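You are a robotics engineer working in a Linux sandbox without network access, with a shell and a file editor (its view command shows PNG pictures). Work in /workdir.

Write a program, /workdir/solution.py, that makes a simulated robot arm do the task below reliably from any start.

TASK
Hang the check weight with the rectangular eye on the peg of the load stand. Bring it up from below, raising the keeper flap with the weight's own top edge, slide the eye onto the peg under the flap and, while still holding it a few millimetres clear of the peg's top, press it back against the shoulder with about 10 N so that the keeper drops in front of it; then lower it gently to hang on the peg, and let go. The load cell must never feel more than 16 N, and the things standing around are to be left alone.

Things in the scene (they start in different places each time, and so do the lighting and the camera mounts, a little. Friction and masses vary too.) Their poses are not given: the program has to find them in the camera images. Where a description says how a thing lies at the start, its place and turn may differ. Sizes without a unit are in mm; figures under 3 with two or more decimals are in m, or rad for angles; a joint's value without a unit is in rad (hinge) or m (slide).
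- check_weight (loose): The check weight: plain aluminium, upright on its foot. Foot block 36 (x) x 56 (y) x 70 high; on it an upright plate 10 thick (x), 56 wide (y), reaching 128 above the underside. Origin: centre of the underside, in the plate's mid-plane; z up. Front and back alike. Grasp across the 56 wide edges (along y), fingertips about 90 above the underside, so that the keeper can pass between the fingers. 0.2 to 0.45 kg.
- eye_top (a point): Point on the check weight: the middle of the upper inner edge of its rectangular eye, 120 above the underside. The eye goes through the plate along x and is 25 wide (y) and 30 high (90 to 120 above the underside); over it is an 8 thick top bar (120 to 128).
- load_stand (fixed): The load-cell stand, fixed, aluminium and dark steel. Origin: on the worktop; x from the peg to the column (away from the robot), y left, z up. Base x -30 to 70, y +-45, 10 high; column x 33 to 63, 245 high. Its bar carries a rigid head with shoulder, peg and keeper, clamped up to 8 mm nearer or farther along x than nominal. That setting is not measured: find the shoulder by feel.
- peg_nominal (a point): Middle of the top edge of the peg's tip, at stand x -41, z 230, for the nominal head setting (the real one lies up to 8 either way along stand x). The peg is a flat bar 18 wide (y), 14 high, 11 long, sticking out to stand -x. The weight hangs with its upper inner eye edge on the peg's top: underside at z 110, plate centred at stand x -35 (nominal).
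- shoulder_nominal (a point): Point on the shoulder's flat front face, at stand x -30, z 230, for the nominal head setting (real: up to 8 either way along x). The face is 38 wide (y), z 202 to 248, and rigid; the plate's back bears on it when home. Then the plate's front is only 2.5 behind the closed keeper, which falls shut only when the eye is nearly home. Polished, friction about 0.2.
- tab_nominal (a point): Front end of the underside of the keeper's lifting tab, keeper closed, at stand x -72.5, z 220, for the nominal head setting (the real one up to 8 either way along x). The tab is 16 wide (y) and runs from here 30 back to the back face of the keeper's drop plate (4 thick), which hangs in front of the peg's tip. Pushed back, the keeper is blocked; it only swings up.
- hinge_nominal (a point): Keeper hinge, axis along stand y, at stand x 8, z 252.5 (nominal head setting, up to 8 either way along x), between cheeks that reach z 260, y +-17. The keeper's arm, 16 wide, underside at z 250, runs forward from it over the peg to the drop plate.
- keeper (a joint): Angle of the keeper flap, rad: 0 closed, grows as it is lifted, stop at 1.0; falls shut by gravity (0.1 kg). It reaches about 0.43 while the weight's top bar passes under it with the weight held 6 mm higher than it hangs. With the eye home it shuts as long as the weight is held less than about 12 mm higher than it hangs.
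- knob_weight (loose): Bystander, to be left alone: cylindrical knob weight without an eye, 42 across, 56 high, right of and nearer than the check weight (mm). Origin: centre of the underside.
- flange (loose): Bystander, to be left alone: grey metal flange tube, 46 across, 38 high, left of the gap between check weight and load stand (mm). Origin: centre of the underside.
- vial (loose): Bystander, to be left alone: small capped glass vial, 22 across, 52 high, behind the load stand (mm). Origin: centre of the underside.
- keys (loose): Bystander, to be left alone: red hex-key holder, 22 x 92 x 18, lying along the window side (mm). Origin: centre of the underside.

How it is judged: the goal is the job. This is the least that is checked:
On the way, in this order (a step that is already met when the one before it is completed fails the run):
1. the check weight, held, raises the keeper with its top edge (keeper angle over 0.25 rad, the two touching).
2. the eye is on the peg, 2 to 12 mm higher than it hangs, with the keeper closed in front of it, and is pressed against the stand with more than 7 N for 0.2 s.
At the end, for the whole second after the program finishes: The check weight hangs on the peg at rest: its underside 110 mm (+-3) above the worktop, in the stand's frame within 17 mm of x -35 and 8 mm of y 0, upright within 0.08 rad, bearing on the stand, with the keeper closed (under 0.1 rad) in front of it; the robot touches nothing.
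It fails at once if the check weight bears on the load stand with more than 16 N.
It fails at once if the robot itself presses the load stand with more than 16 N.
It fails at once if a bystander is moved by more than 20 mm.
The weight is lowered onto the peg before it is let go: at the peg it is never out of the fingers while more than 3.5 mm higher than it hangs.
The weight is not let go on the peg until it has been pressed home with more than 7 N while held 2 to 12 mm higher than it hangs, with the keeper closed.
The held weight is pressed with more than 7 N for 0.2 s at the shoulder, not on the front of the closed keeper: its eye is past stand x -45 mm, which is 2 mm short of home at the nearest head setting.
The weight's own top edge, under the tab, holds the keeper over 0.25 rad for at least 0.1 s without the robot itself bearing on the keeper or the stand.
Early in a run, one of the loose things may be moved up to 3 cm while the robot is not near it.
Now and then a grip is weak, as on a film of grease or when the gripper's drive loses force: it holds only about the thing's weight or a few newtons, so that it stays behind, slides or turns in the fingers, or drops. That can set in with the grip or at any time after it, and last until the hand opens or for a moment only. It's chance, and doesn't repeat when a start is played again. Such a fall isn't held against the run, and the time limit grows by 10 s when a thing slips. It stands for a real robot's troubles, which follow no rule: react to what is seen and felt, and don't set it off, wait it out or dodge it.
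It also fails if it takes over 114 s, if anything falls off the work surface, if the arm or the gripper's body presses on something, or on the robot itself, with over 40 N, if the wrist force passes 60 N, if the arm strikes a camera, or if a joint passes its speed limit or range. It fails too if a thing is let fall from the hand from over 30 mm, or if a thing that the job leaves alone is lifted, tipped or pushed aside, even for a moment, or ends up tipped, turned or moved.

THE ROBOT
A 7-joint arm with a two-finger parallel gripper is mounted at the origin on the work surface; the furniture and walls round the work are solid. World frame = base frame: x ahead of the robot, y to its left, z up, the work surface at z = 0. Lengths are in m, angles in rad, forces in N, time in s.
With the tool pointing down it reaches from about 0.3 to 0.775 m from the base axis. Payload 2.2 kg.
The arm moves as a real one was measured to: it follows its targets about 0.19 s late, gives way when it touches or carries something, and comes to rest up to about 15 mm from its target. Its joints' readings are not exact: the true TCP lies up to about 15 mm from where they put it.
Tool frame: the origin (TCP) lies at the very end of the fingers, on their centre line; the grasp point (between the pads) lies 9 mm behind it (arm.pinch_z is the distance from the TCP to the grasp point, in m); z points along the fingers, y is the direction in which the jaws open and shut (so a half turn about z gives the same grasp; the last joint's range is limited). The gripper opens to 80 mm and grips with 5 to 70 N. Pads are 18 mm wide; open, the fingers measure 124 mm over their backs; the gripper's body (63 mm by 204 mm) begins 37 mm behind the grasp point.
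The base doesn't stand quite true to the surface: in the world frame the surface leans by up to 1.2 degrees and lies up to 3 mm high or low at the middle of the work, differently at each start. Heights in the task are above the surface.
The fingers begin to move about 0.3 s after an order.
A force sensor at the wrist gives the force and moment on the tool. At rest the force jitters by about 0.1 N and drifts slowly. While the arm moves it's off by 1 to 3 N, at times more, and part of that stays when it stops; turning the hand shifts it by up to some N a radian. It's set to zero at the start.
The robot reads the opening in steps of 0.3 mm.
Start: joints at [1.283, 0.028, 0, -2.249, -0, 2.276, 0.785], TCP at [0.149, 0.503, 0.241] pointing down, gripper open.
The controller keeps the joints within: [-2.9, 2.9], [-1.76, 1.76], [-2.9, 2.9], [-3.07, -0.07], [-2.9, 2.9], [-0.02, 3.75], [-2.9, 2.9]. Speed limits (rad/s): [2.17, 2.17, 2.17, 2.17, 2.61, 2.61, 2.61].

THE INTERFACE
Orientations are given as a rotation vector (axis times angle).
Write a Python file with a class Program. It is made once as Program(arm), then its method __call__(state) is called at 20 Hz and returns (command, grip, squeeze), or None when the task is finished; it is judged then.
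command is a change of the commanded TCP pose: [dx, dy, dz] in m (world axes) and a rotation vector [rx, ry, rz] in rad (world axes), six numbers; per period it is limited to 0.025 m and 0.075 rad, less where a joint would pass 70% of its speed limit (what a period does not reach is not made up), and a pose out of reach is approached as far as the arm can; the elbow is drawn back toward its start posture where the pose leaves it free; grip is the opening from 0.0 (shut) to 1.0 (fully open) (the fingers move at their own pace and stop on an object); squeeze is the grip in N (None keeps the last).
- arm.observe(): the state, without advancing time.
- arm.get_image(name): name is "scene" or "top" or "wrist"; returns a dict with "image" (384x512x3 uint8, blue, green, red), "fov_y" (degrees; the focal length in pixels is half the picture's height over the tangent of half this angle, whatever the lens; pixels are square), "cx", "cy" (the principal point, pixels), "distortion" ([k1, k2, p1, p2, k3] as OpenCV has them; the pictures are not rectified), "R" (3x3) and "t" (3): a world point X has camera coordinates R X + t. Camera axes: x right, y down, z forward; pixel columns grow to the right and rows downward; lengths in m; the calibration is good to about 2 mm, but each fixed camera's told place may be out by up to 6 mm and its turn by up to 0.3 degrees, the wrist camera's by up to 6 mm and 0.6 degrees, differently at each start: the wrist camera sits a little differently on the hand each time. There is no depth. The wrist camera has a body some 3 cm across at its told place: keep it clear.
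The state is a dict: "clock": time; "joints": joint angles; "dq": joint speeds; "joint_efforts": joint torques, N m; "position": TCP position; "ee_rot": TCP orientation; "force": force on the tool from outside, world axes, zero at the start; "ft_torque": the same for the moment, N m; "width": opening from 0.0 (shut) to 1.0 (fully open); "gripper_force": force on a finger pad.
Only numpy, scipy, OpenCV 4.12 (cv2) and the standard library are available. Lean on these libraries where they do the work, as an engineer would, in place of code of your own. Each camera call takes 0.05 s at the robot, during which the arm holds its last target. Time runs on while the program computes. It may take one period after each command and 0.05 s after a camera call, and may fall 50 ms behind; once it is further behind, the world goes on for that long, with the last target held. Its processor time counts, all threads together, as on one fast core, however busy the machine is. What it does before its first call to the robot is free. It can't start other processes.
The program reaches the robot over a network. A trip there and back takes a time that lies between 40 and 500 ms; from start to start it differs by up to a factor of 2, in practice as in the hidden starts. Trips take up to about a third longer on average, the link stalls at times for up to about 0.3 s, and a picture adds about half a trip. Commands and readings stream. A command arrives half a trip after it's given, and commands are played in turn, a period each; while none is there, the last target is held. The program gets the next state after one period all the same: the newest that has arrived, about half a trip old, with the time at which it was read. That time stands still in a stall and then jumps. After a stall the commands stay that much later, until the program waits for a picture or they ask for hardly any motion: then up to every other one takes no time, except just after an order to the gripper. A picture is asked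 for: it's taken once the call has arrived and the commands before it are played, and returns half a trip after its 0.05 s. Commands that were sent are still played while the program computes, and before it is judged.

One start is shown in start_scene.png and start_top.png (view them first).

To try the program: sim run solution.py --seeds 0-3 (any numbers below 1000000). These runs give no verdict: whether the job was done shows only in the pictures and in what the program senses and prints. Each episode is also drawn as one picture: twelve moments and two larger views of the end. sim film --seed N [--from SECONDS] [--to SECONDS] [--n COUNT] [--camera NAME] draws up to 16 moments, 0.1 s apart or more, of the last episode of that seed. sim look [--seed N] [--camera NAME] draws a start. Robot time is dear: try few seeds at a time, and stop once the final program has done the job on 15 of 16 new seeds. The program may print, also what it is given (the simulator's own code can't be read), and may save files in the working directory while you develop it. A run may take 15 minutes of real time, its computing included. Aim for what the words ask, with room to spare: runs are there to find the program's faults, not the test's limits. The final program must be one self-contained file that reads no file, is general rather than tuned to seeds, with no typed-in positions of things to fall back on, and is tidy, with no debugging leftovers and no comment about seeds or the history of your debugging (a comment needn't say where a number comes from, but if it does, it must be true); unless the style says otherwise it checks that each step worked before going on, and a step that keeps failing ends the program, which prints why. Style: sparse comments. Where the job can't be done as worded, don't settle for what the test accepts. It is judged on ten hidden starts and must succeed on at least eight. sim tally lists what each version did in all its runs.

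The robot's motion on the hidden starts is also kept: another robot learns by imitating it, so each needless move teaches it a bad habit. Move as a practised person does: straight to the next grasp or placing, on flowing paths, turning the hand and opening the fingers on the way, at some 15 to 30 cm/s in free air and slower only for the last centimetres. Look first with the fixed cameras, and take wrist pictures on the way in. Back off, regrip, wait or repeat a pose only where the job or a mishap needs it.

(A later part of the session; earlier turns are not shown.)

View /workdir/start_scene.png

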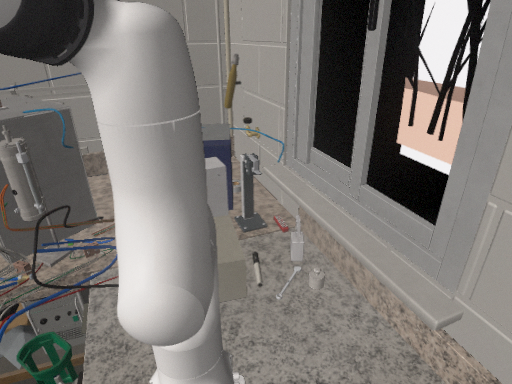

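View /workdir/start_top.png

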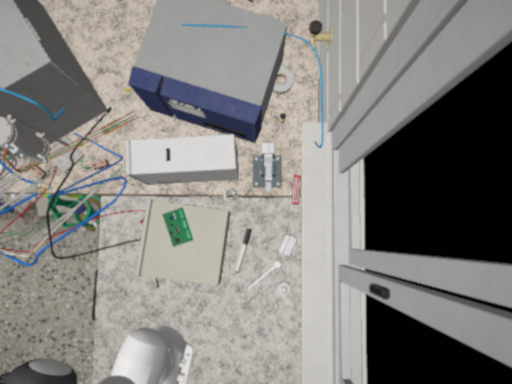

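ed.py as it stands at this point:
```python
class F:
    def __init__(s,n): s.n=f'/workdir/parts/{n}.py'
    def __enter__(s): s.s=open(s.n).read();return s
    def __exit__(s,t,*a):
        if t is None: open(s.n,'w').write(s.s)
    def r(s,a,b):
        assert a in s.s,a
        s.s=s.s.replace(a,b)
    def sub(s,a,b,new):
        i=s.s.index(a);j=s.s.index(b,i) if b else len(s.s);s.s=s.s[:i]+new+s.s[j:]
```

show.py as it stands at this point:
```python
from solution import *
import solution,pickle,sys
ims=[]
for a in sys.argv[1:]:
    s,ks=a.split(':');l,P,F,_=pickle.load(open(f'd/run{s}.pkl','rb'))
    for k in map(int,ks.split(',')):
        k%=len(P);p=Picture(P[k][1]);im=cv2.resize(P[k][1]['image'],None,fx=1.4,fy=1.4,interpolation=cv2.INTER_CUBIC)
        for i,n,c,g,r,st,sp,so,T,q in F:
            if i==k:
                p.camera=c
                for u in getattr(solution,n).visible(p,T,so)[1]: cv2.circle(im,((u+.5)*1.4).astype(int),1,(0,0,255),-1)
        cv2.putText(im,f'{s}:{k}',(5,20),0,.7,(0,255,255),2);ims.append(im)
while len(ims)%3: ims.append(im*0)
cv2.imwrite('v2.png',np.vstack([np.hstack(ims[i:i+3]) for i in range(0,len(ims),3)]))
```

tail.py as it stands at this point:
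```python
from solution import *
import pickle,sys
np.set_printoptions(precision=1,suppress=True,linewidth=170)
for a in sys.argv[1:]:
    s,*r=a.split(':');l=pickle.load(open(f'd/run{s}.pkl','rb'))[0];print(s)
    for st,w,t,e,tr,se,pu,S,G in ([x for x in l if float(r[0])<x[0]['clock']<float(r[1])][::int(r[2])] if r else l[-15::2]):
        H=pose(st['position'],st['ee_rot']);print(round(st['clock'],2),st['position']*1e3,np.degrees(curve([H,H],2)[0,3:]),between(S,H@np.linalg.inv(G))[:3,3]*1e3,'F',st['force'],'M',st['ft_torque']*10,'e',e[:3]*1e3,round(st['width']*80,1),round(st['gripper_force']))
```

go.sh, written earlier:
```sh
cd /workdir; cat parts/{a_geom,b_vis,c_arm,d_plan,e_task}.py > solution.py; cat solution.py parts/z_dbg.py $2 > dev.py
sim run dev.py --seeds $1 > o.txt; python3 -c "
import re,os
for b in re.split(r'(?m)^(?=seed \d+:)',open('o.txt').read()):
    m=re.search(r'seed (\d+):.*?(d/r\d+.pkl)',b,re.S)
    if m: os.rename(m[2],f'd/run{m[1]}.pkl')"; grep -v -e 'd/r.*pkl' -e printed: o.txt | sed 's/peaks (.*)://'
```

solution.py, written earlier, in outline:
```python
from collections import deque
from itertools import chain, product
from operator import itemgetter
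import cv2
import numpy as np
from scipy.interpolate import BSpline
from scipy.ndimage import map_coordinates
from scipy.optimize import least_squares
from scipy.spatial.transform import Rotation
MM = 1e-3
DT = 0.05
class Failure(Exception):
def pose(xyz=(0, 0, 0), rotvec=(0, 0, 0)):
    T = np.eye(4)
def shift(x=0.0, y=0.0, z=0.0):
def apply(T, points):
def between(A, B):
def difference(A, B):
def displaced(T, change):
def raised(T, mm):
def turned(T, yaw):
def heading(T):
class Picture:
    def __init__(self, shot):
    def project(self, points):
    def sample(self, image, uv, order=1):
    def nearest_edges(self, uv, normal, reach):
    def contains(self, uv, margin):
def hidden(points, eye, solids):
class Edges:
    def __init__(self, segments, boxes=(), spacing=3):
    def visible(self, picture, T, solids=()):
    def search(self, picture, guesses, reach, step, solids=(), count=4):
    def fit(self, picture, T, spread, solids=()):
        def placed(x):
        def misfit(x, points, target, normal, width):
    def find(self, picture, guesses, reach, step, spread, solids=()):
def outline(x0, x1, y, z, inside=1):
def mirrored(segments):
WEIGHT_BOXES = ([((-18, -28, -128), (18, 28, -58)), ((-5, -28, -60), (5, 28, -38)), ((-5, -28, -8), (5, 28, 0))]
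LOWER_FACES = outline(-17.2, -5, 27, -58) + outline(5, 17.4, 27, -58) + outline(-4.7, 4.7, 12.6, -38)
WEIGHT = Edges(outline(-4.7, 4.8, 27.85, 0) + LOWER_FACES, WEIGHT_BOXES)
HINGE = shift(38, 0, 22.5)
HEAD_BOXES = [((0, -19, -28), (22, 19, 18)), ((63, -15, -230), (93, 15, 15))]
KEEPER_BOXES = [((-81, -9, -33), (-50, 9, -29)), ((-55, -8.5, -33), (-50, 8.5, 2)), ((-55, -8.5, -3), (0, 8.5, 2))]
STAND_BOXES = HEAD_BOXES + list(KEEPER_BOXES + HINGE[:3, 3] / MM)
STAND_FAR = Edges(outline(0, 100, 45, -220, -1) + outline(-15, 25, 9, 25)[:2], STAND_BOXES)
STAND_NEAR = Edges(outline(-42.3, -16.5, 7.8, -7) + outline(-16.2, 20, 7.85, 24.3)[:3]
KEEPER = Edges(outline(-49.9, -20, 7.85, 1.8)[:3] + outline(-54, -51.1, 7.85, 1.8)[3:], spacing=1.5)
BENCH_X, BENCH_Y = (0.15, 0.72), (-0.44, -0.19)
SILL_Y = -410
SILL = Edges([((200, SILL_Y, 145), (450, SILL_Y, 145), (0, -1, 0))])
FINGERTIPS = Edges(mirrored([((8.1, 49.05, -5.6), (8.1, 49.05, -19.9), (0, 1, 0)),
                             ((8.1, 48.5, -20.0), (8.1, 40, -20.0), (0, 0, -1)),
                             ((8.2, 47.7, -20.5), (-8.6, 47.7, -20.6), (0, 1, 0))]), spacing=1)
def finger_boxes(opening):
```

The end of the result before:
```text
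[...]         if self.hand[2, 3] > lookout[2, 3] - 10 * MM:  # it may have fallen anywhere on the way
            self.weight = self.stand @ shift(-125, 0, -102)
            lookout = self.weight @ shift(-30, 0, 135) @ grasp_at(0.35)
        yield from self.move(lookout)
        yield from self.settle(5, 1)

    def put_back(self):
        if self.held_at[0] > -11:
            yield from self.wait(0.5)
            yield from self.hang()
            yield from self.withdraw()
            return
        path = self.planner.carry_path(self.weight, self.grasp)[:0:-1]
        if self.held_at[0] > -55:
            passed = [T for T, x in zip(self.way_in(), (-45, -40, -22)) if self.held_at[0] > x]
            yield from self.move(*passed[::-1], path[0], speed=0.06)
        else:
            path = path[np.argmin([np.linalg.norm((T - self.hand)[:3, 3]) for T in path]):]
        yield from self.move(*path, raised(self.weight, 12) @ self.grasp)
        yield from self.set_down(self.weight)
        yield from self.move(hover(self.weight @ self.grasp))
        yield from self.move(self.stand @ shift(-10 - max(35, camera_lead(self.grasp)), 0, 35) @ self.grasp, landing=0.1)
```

```bash
cd /workdir; python3 - <<'E'
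from ed import F
with F('e_task') as f:
    f.r("high = near @ shift(z=-110)","high = shift(-20, 20, 100) @ near")
    f.r("        yield from self.move(lookout)\n","        yield from self.move(*self.planner.path_to(self.servo.wanted, lookout, self.opening))\n")
    f.r("        yield from self.move(self.stand @ shift(-10 - max(35, camera_lead(self.grasp)), 0, 35) @ self.grasp, landing=0.1)","        away = shift(-10 - max(35, camera_lead(self.grasp)), 0, 35)\n        yield from self.move(self.stand @ away @ self.grasp, landing=0.1)")
    f.r("shifting_grasp(self.weight, -0.35)","shifting_grasp(self.weight)")
    f.r("if borne > 0.75 * self.load and height < 2.5 or","if (borne > 0.75 * self.load and height < 2.5) or")
with F('d_plan') as f:
    f.r("hand_heading=-0.35","hand_heading=EASY_HEADING");f.r("def shifting_grasp(self, weight, hand_heading):","def shifting_grasp(self, weight, hand_heading=EASY_HEADING):")
    f.r("abs(heading(hand) + 0.35) > 2.1","abs(heading(hand) - EASY_HEADING) > HEADING_RANGE");f.r("SOME_ROOM = 0.2\n","EASY_HEADING, HEADING_RANGE = -0.35, 2.1\nSOME_ROOM = 0.2\n")
E
bash go.sh 100-109 | grep -v drawn
```

```text
seed 100: ran (27.27 s, 1.03 s of it while the program computed)
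   {'wrist_N': 10.39, 'joint_speed': 0.41}
    lean 20 dgrasp [-0.4 -0.1  0.1] load 3.9
    keeper 0.38 [-24.6   0.5  12.2] [ 0.2 -0.4 -0.8]
    keeper -0.03 [-5.6  1.2 15.6] [-9.6  2.3  1.3]
    released [-6.2  0.6  7.1] [ 0.4 -0.7  4.2]
    keeper -0.06 [-44.9  -0.2  35.7] [0.5 0.2 4.4]
    The weight hangs on the peg behind the closed keeper.
seed 101: ran (26.62 s, 0.98 s of it while the program computed)
   {'wrist_N': 9.37, 'joint_speed': 0.28}
    lean 9 dgrasp [-0.6 -0.1 -0.8] load 2.5
    keeper 0.33 [-25.4   1.9  11.2] [-0.1 -0.1 -0.7]
    keeper -0.05 [-5.9  0.5 15.6] [-9.7 -0.   1.1]
    released [-6.4  0.7  8.2] [-0.8  0.3  3.1]
    keeper -0.04 [-62.1   1.5  34.8] [-0.7 -0.2  3.1]
    The weight hangs on the peg behind the closed keeper.
seed 102: ran (29.09 s, 0.97 s of it while the program computed)
   {'wrist_N': 10.74, 'joint_speed': 0.44}
    lean 20 dgrasp [-0.9 -0.2 -0.2] load 4.1
    keeper 0.37 [-24.4   1.3  12.1] [ 0.2 -0.3 -1. ]
    keeper -0.04 [-6.  -0.2 14.8] [-10.    1.    1.3]
    released [-6.8  0.5  7.4] [-0.2  0.3  4.7]
    keeper -0.09 [-44.8  -1.   35.4] [ 0.1 -0.3  3.8]
    The weight hangs on the peg behind the closed keeper.
seed 103: ran (28.58 s, 1.02 s of it while the program computed)
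   {'wrist_N': 11.1, 'joint_speed': 0.28}
    lean 9 dgrasp [-0.8 -0.  -0. ] load 2.6
    keeper 0.37 [-25.1   0.7  13. ] [-0.1 -0.1 -0.8]
    keeper 0.01 [-5.2 -0.2 15.5] [-11.   -1.3   1.3]
    released [-5.5  0.4  8.8] [-1.7  0.7  3.4]
    keeper -0.03 [-61.7   0.9  32.9] [0.2 0.4 2.5]
    The weight hangs on the peg behind the closed keeper.
seed 104: ran (41.15 s, 1.12 s of it while the program computed)
   {'wrist_N': 10.76, 'joint_speed': 0.59}
    SHIFT
    released [-173.8  -76.9 -102. ] [-0.2  0.6  4.1]
    lean 9 dgrasp [-0.9 -0.2  0.1] load 3.1
    keeper 0.32 [-24.2   2.   12.8] [-0.1  0.1 -0.6]
    keeper -0.08 [-5.3 -1.  15.7] [-10.6   1.4   1.6]
      fit 7 WEIGHT [ 563.5 -299.5  250.    -2.9    0.5   -7.2] 0.65
    released [-6.9 -1.   8.3] [-0.6  0.4  4.3]
    keeper -0.09 [-63.3   2.4  33.5] [-0.1  0.   3.3]
    The weight hangs on the peg behind the closed keeper.
seed 105: ran (28.61 s, 1.02 s of it while the program computed)
   {'wrist_N': 9.72, 'joint_speed': 0.54}
    lean 20 dgrasp [ 0.8 -0.1  0.1] load 3.2
    keeper 0.38 [-24.8   1.   12.1] [-0.2  0.1 -0.5]
    keeper 0.03 [-5.   0.2 15.9] [-9.5 -0.3  1.2]
    released [-6.2  0.   8.2] [-0.6  0.8  3.8]
    keeper -0.01 [-46.7   0.5  33.9] [-0.2  0.1  3.2]
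    The weight hangs on the peg behind the closed keeper.
seed 106: ran (58.48 s, 1.27 s of it while the program computed)
   {'wrist_N': 10.14, 'joint_speed': 0.41}
    SHIFT
    released [-156.7  -15.7  -98.5] [-1.2  0.1  8.5]
    Attempt 1: something is in the way.
    released [-156.7  -15.7  -98.5] [-1.2  0.1  8.5]
    SHIFT
    released [-156.6   -4.6 -100.8] [-1.1  0.8  4.8]
    lean 9 dgrasp [-1.1  0.1 -1. ] load 3.4
    keeper 0.32 [-25.4  -0.1  12. ] [ 0.   0.6 -0.8]
    keeper -0.05 [-5.8  0.2 15.8] [-9.7  0.9  1.3]
    released [-6.2  0.5  7.7] [-0.7  0.9  4.4]
    keeper -0.06 [-62.4   0.1  35.3] [-0.1  0.5  3.4]
    The weight hangs on the peg behind the closed keeper.
seed 107: ran (32.03 s, 1.04 s of it while the program computed)
   {'wrist_N': 10.24, 'joint_speed': 0.37}
    lean 9 dgrasp [ 0.4 -0.1  0.6] load 2.6
    keeper 0.35 [-24.8   1.5  11.8] [ 0.3  0.1 -0.6]
    keeper -0.03 [-5.3  0.2 15.8] [-9.7 -0.8  1.3]
    released [-5.8  0.4  8.2] [0.  0.2 3.2]
    keeper -0.03 [-65.   -0.3  34.3] [ 0.4 -0.3  2.9]
    The weight hangs on the peg behind the closed keeper.
seed 108: ran (37.79 s, 1.07 s of it while the program computed)
   {'wrist_N': 9.97, 'joint_speed': 0.43}
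    SHIFT
    released [-236.9  -66.6 -101.5] [0.1 0.  3.8]
    lean 9 dgrasp [-0.9 -0.1 -0.1] load 3.0
    keeper 0.33 [-23.8   1.4  12.1] [ 0.   0.5 -0.4]
    keeper 0.00 [-5.6 -0.7 15.6] [-9.7  0.7  1.4]
    released [-7.5  0.1  8.2] [-0.4  0.7  3.4]
    keeper -0.06 [-64.3  -0.1  33.9] [0.2 0.4 3.1]
    The weight hangs on the peg behind the closed keeper.
seed 109: ran (50.15 s, 3.4 s of it while the program computed)
   {'wrist_N': 10.2, 'joint_speed': 0.4}
      fit 2 WEIGHT [ 373.4 -386.   140.3   -1.6    0.6   -3.7] 0.53
      fit 2 WEIGHT [ 373.6 -356.5  139.8    2.6    0.3    1.1] 0.46
    Attempt 1: the weight is not seen standing; it may have fallen over.
    released
      fit 3 WEIGHT [ 461.7 -267.   122.8   -1.7   -2.3    0.9] 0.44
    SHIFT
    released [-169.4  -63.  -103.7] [0.2 0.8 3.9]
    lean 9 dgrasp [-0.7 -0.1 -0.5] load 4.0
    keeper 0.36 [-23.7   1.1  12.8] [-0.2  0.2 -0.8]
    keeper -0.01 [-4.5 -0.2 15.7] [-9.5  1.4  0. ]
    released [-6.6 -2.6  7.4] [-0.4 -0.2  4. ]
    keeper -0.01 [-64.5   1.9  35. ] [-0.3  0.1  4. ]
    The weight hangs on the peg behind the closed keeper.
10 run
```

```bash
cd /workdir; python3 show.py 109:2,3,4 106:2,3,4; python3 tail.py 106:10:23:6; python3 - <<'E'
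from solution import *
import pickle
for s in (104,106,108,109):
  for f in pickle.load(open(f'd/run{s}.pkl','rb'))[2][:7]: print(s,f[0],f[1],(f[8][:3,3]*1e3).round(),round(np.degrees(heading(f[8]))),round(f[9],2))
E
```

View /workdir/v2.png

```text
106
10.01 [ 409.2 -379.   138.6] [-61.4   1.2  -0.2] [-157.1  -32.7  -81.4] F [ 0.8 -1.3  0.4] M [-0.6 -0.5 -0. ] e [-0.7  1.9  0.3] 22.1 0
10.33 [ 409.7 -377.8  131.8] [-61.6  -0.5  -0.1] [-156.7  -31.3  -88.3] F [ 0.4 -1.1  0.5] M [ 0.  -0.1  0. ] e [-0.4  0.4  0.1] 22.1 0
10.63 [ 409.7 -377.4  124.8] [-61.7  -1.   -0. ] [-156.6  -31.1  -95.2] F [ 0.5 -0.9  0.4] M [ 0.1  0.  -0. ] e [-0.   0.  -0.5] 22.1 0
10.93 [ 409.4 -377.   122. ] [-61.7  -0.9  -0.1] [-156.8  -30.8  -98.1] F [ 0.7 -1.   0.2] M [ 0.1 -0.1  0. ] e [ 0.3 -0.4 -1. ] 22.1 0
11.22 [ 409.4 -376.8  121.7] [-61.6  -0.8  -0.1] [-156.8  -30.6  -98.4] F [ 0.7 -1.3  0. ] M [0.1 0.  0. ] e [ 0.3 -0.6 -0.7] 22.1 0
11.53 [ 409.3 -376.6  121.4] [-61.6  -0.8  -0.1] [-156.9  -30.5  -98.7] F [ 0.7 -1.   0.1] M [-0.  -0.1  0.1] e [ 0.4 -0.8 -0.4] 22.1 0
11.82 [ 409.7 -376.7  121.3] [-61.6  -0.8  -0. ] [-156.5  -30.5  -98.7] F [ 0.6 -0.7 -1.6] M [ 0.5  0.5 -0.1] e [-0.  -0.7 -0.4] 9.6 45
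12.13 [ 410.1 -376.8  121.3] [-61.6  -0.8  -0.1] [-156.1  -30.6  -98.8] F [ 0.1 -0.4  0.1] M [ 1.3  1.1 -0. ] e [-0.4 -0.6 -0.3] 9.6 45
12.43 [ 411.1 -377.8  122.7] [-61.6  -0.8  -0. ] [-155.2  -31.5  -97.3] F [ 0.9 -1.  -4.1] M [-0.3 -0.2  0. ] e [-1.4  0.5  0.7] 9.6 45
12.73 [ 411.  -369.3  128.7] [-61.1   1.   -0.1] [-155.3  -23.2  -91.5] F [ 0.6 -0.5 -2.7] M [-0.2 -0.3  0.1] e [-2.2 -0.2  2.8] 9.6 45
13.03 [ 409.4 -362.7  123.6] [-60.9   2.   -0.2] [-156.9  -16.9  -96.8] F [ 1.  -1.1 -3.7] M [-0.7 -0.5  0. ] e [-1.4  0.7 -0.1] 9.6 45
13.32 [ 409.1 -362.9  122.5] [-60.9   1.9  -0. ] [-157.2  -17.1  -98. ] F [ 0.3 -0.1 -0.1] M [ 0.4  0.5 -0.1] e [-1.1  0.8 -1.9] 9.6 45
13.63 [ 409.1 -362.8  122.4] [-60.9   1.9   0. ] [-157.2  -17.1  -98.1] F [ 0.3 -0.   1.1] M [0.7 0.7 0.1] e [-1.1  0.8 -4.3] 9.6 45
13.91 [ 409.1 -362.7  122.3] [-61.1   1.9   0. ] [-157.2  -16.9  -98.2] F [ 0.1 -0.1  1.9] M [ 0.5  0.8 -0.1] e [-1.1  0.7 -4.2] 9.6 45
14.23 [ 409.4 -362.1  122.2] [-61.6   1.9   0. ] [-156.9  -16.3  -98.3] F [-0.4 -0.8  2.5] M [-0.5  1.3  0.1] e [-1.4  0.1 -4.1] 9.6 45
14.53 [ 409.5 -361.9  122.1] [-61.8   2.    0. ] [-156.8  -16.1  -98.4] F [-0.6 -0.8  3.7] M [-0.7  2.1  0.1] e [-1.5 -0.2 -4. ] 9.6 45
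14.82 [ 409.5 -361.7  122.1] [-61.7   2.    0. ] [-156.8  -15.9  -98.4] F [-0.3 -0.9  4.8] M [-0.8  2.3  0. ] e [-1.5 -0.4 -4. ] 9.6 45
15.13 [ 409.5 -361.5  122. ] [-61.6   2.    0. ] [-156.8  -15.7  -98.5] F [ 0.5 -1.2  0.9] M [-1.  -0.9 -0.2] e [-1.6 -0.5 -3.9] 10.3 0
15.43 [ 408.6 -357.7  118. ] [-61.4   2.6  -0. ] [-157.6  -12.2 -102.6] F [ 0.4 -0.7 -0.1] M [-0.7 -0.4  0.1] e [-0.7 -4.3  0.1] 19.9 0
15.72 [ 408.8 -357.5  117.9] [-61.4   2.6   0. ] [-157.4  -11.9 -102.8] F [ 0.3 -0.9 -0. ] M [-0.7 -0.4  0.1] e [-0.8 -4.6  0.2] 20.1 0
16.04 [ 409.8 -359.8  129.9] [-60.4   2.2  -0.5] [-156.5  -13.8  -90.7] F [ 0.8 -1.  -0.5] M [-0.7 -0.5  0. ] e [-1.8 -2.2 -1.8] 20.1 0
16.32 [ 411.4 -362.7  153.3] [-59.9   1.8  -0.8] [-155.4  -16.   -67.2] F [ 0.7 -1.4 -0.1] M [-0.6 -0.6  0.2] e [-3.4  0.7  0.2] 20.1 0
16.64 [ 410.9 -363.4  159.3] [-59.5   1.6  -0.9] [-156.   -16.5  -61.2] F [ 0.2 -0.9  0.3] M [-0.4 -0.5 -0.1] e [-2.9  1.4 -1.2] 20.1 0
16.93 [ 409.3 -362.5  157. ] [-52.1   1.4  -0.8] [-157.7  -15.6  -63.6] F [ 0.7 -0.7  0.4] M [-0.2 -0.4 -0. ] e [-1.2  0.5  1.1] 42.2 0
17.23 [ 407.  -363.9  156.9] [-38.    0.7  -0.1] [-160.   -17.   -63.7] F [ 0.9 -0.4  0.9] M [-0.3 -0.1  0.1] e [1.1 1.9 1.2] 65.6 0
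17.51 [ 406.5 -364.5  157.1] [-24.7  -0.1   0.2] [-160.7  -17.5  -63.4] F [ 0.3 -0.9 -0.1] M [-0.1  0.1  0.2] e [1.7 2.6 1. ] 65.9 0
17.82 [ 406.8 -364.3  157.1] [-9.2 -1.   0.6] [-160.5  -17.4  -63.5] F [1.1 0.1 0.3] M [-0.2  0.4  0.1] e [1.5 2.4 0.9] 65.9 0
18.13 [ 406.9 -364.2  157.1] [ 5.7 -1.9  1. ] [-160.6  -17.4  -63.4] F [ 0.6 -0.2  0.3] M [-0.4  0.7  0.1] e [ 1.5  2.4 -0.2] 65.9 0
18.44 [ 406.9 -364.4  154. ] [18.8 -2.7  1.3] [-160.5  -17.8  -66.6] F [ 0.4 -0.1 -0.2] M [-0.7  0.9  0.2] e [ 1.5  2.7 -0.3] 65.9 0
18.74 [ 406.4 -364.6  148.6] [26.  -2.8  1.5] [-160.8  -18.3  -72. ] F [0.5 0.3 0.3] M [-0.9  0.8  0.1] e [2.1 2.9 0.2] 65.9 0
19.04 [ 406.3 -364.2  142.2] [28.3 -2.8  1.7] [-160.8  -18.1  -78.3] F [ 0.3 -0.2  0.3] M [-1.1  0.8  0.1] e [ 2.2  2.5 -0.6] 65.9 0
19.34 [ 406.4 -364.3  141.6] [28.3 -2.8  1.7] [-160.7  -18.2  -78.9] F [ 0.3 -0.1  0.1] M [-1.   0.8  0. ] e [ 2.1  2.6 -0.5] 65.9 0
20.27 [ 407.2 -363.7  141.8] [28.2 -2.8  1.7] [-159.9  -17.6  -78.8] F [ 0.4 -0.2  0.4] M [-1.   0.8  0.1] e [ 1.3  2.  -0.6] 65.9 0
20.58 [ 407.7 -364.1  141.5] [28.1 -3.   1.4] [-159.4  -18.   -79.1] F [ 0.7 -0.7  0.5] M [-1.   0.6  0.1] e [ 0.8  2.4 -0.3] 65.9 0
20.83 [ 406.5 -361.5  133.8] [27.9 -3.6  0.1] [-160.7  -15.5  -86.8] F [0.6 0.3 0.5] M [-0.6  1.3  0.1] e [1.  0.7 0.3] 65.9 0
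21.18 [ 406.4 -360.1  126.9] [27.9 -4.1 -0.5] [-160.8  -14.2  -93.8] F [-0.9  0.9  3.7] M [ 0.1  2.7 -0.1] e [ 0.8 -0.4 -0.2] 65.9 1
21.48 [ 406.7 -360.3  126.5] [27.9 -4.4 -0.8] [-160.6  -14.3  -94.2] F [-1.7  1.8  5.3] M [ 0.6  3.8 -0.3] e [ 0.4 -0.1 -5.7] 65.9 2
21.76 [ 406.7 -360.3  126.5] [28.  -4.4 -0.8] [-160.6  -14.4  -94.2] F [-2.1  2.1  5.8] M [ 0.7  4.1 -0.4] e [ 0.4 -0.1 -5.8] 65.9 2
22.07 [ 406.6 -360.3  126.5] [28.  -4.4 -0.8] [-160.6  -14.4  -94.2] F [-2.4  2.3  6.4] M [ 0.9  4.5 -0.4] e [ 0.4 -0.1 -5.8] 65.9 3
22.36 [ 406.6 -360.3  126.4] [28.1 -4.4 -0.8] [-160.7  -14.4  -94.3] F [-2.4  2.4  6.8] M [ 0.9  4.7 -0.4] e [ 0.5 -0.  -5.8] 65.9 3
22.67 [ 406.7 -360.4  126.7] [28.1 -4.5 -0.8] [-160.6  -14.5  -94. ] F [-2.7  2.4  5.1] M [ 2.2  5.3 -0.4] e [-0.   0.1 -0.2] 65.9 2
22.98 [ 407.5 -361.   138. ] [28.2 -4.3 -0.4] [-159.9  -14.8  -82.7] F [ 0.3 -0.9 -0.5] M [-0.6  1.4  0.1] e [-0.9  0.7 -1.5] 65.9 0
104 0 STAND_FAR [ 558. -290.  230.] -8 0.89
104 0 SILL [14. -3. -0.] 0 0.99
104 1 FINGERTIPS [148. 501. 242.] 73 1.0
104 2 WEIGHT [ 371. -383.  132.] -23 0.94
104 3 WEIGHT [ 375. -381.  131.] -23 0.96
104 4 WEIGHT [ 382. -351.  132.] -22 0.91
104 5 STAND_NEAR [ 569. -297.  234.] -8 0.9
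106 0 STAND_FAR [ 571. -340.  230.] -1 0.96
106 0 SILL [14. -6.  0.] 0 1.0
106 1 FINGERTIPS [151. 504. 243.] 73 1.0
106 2 WEIGHT [ 408. -377.  128.] 29 0.71
106 3 WEIGHT [ 410. -377.  131.] 28 0.7
106 4 WEIGHT [ 406. -361.  131.] 28 0.93
106 5 WEIGHT [ 406. -361.  131.] 28 0.93
108 0 STAND_FAR [ 558. -302.  230.] -3 0.89
108 0 SILL [14. -7. -0.] 0 1.0
108 1 FINGERTIPS [148. 499. 238.] 73 1.0
108 2 WEIGHT [ 318. -386.  132.] -44 0.87
108 3 WEIGHT [ 320. -386.  132.] -44 0.87
108 4 WEIGHT [ 315. -354.  131.] -44 0.93
108 5 STAND_NEAR [ 560. -303.  240.] -3 0.93
109 0 STAND_FAR [ 546. -288.  230.] -3 0.93
109 0 SILL [-14.  -9.   0.] 0 1.0
109 1 FINGERTIPS [156. 503. 241.] 73 1.0
109 2 WEIGHT [ 373. -386.  140.] -4 0.53
109 2 WEIGHT [ 374. -356.  140.] 1 0.46
109 3 WEIGHT [ 462. -267.  123.] 1 0.44
109 3 WEIGHT [ 375. -383.  141.] -4 0.99
```

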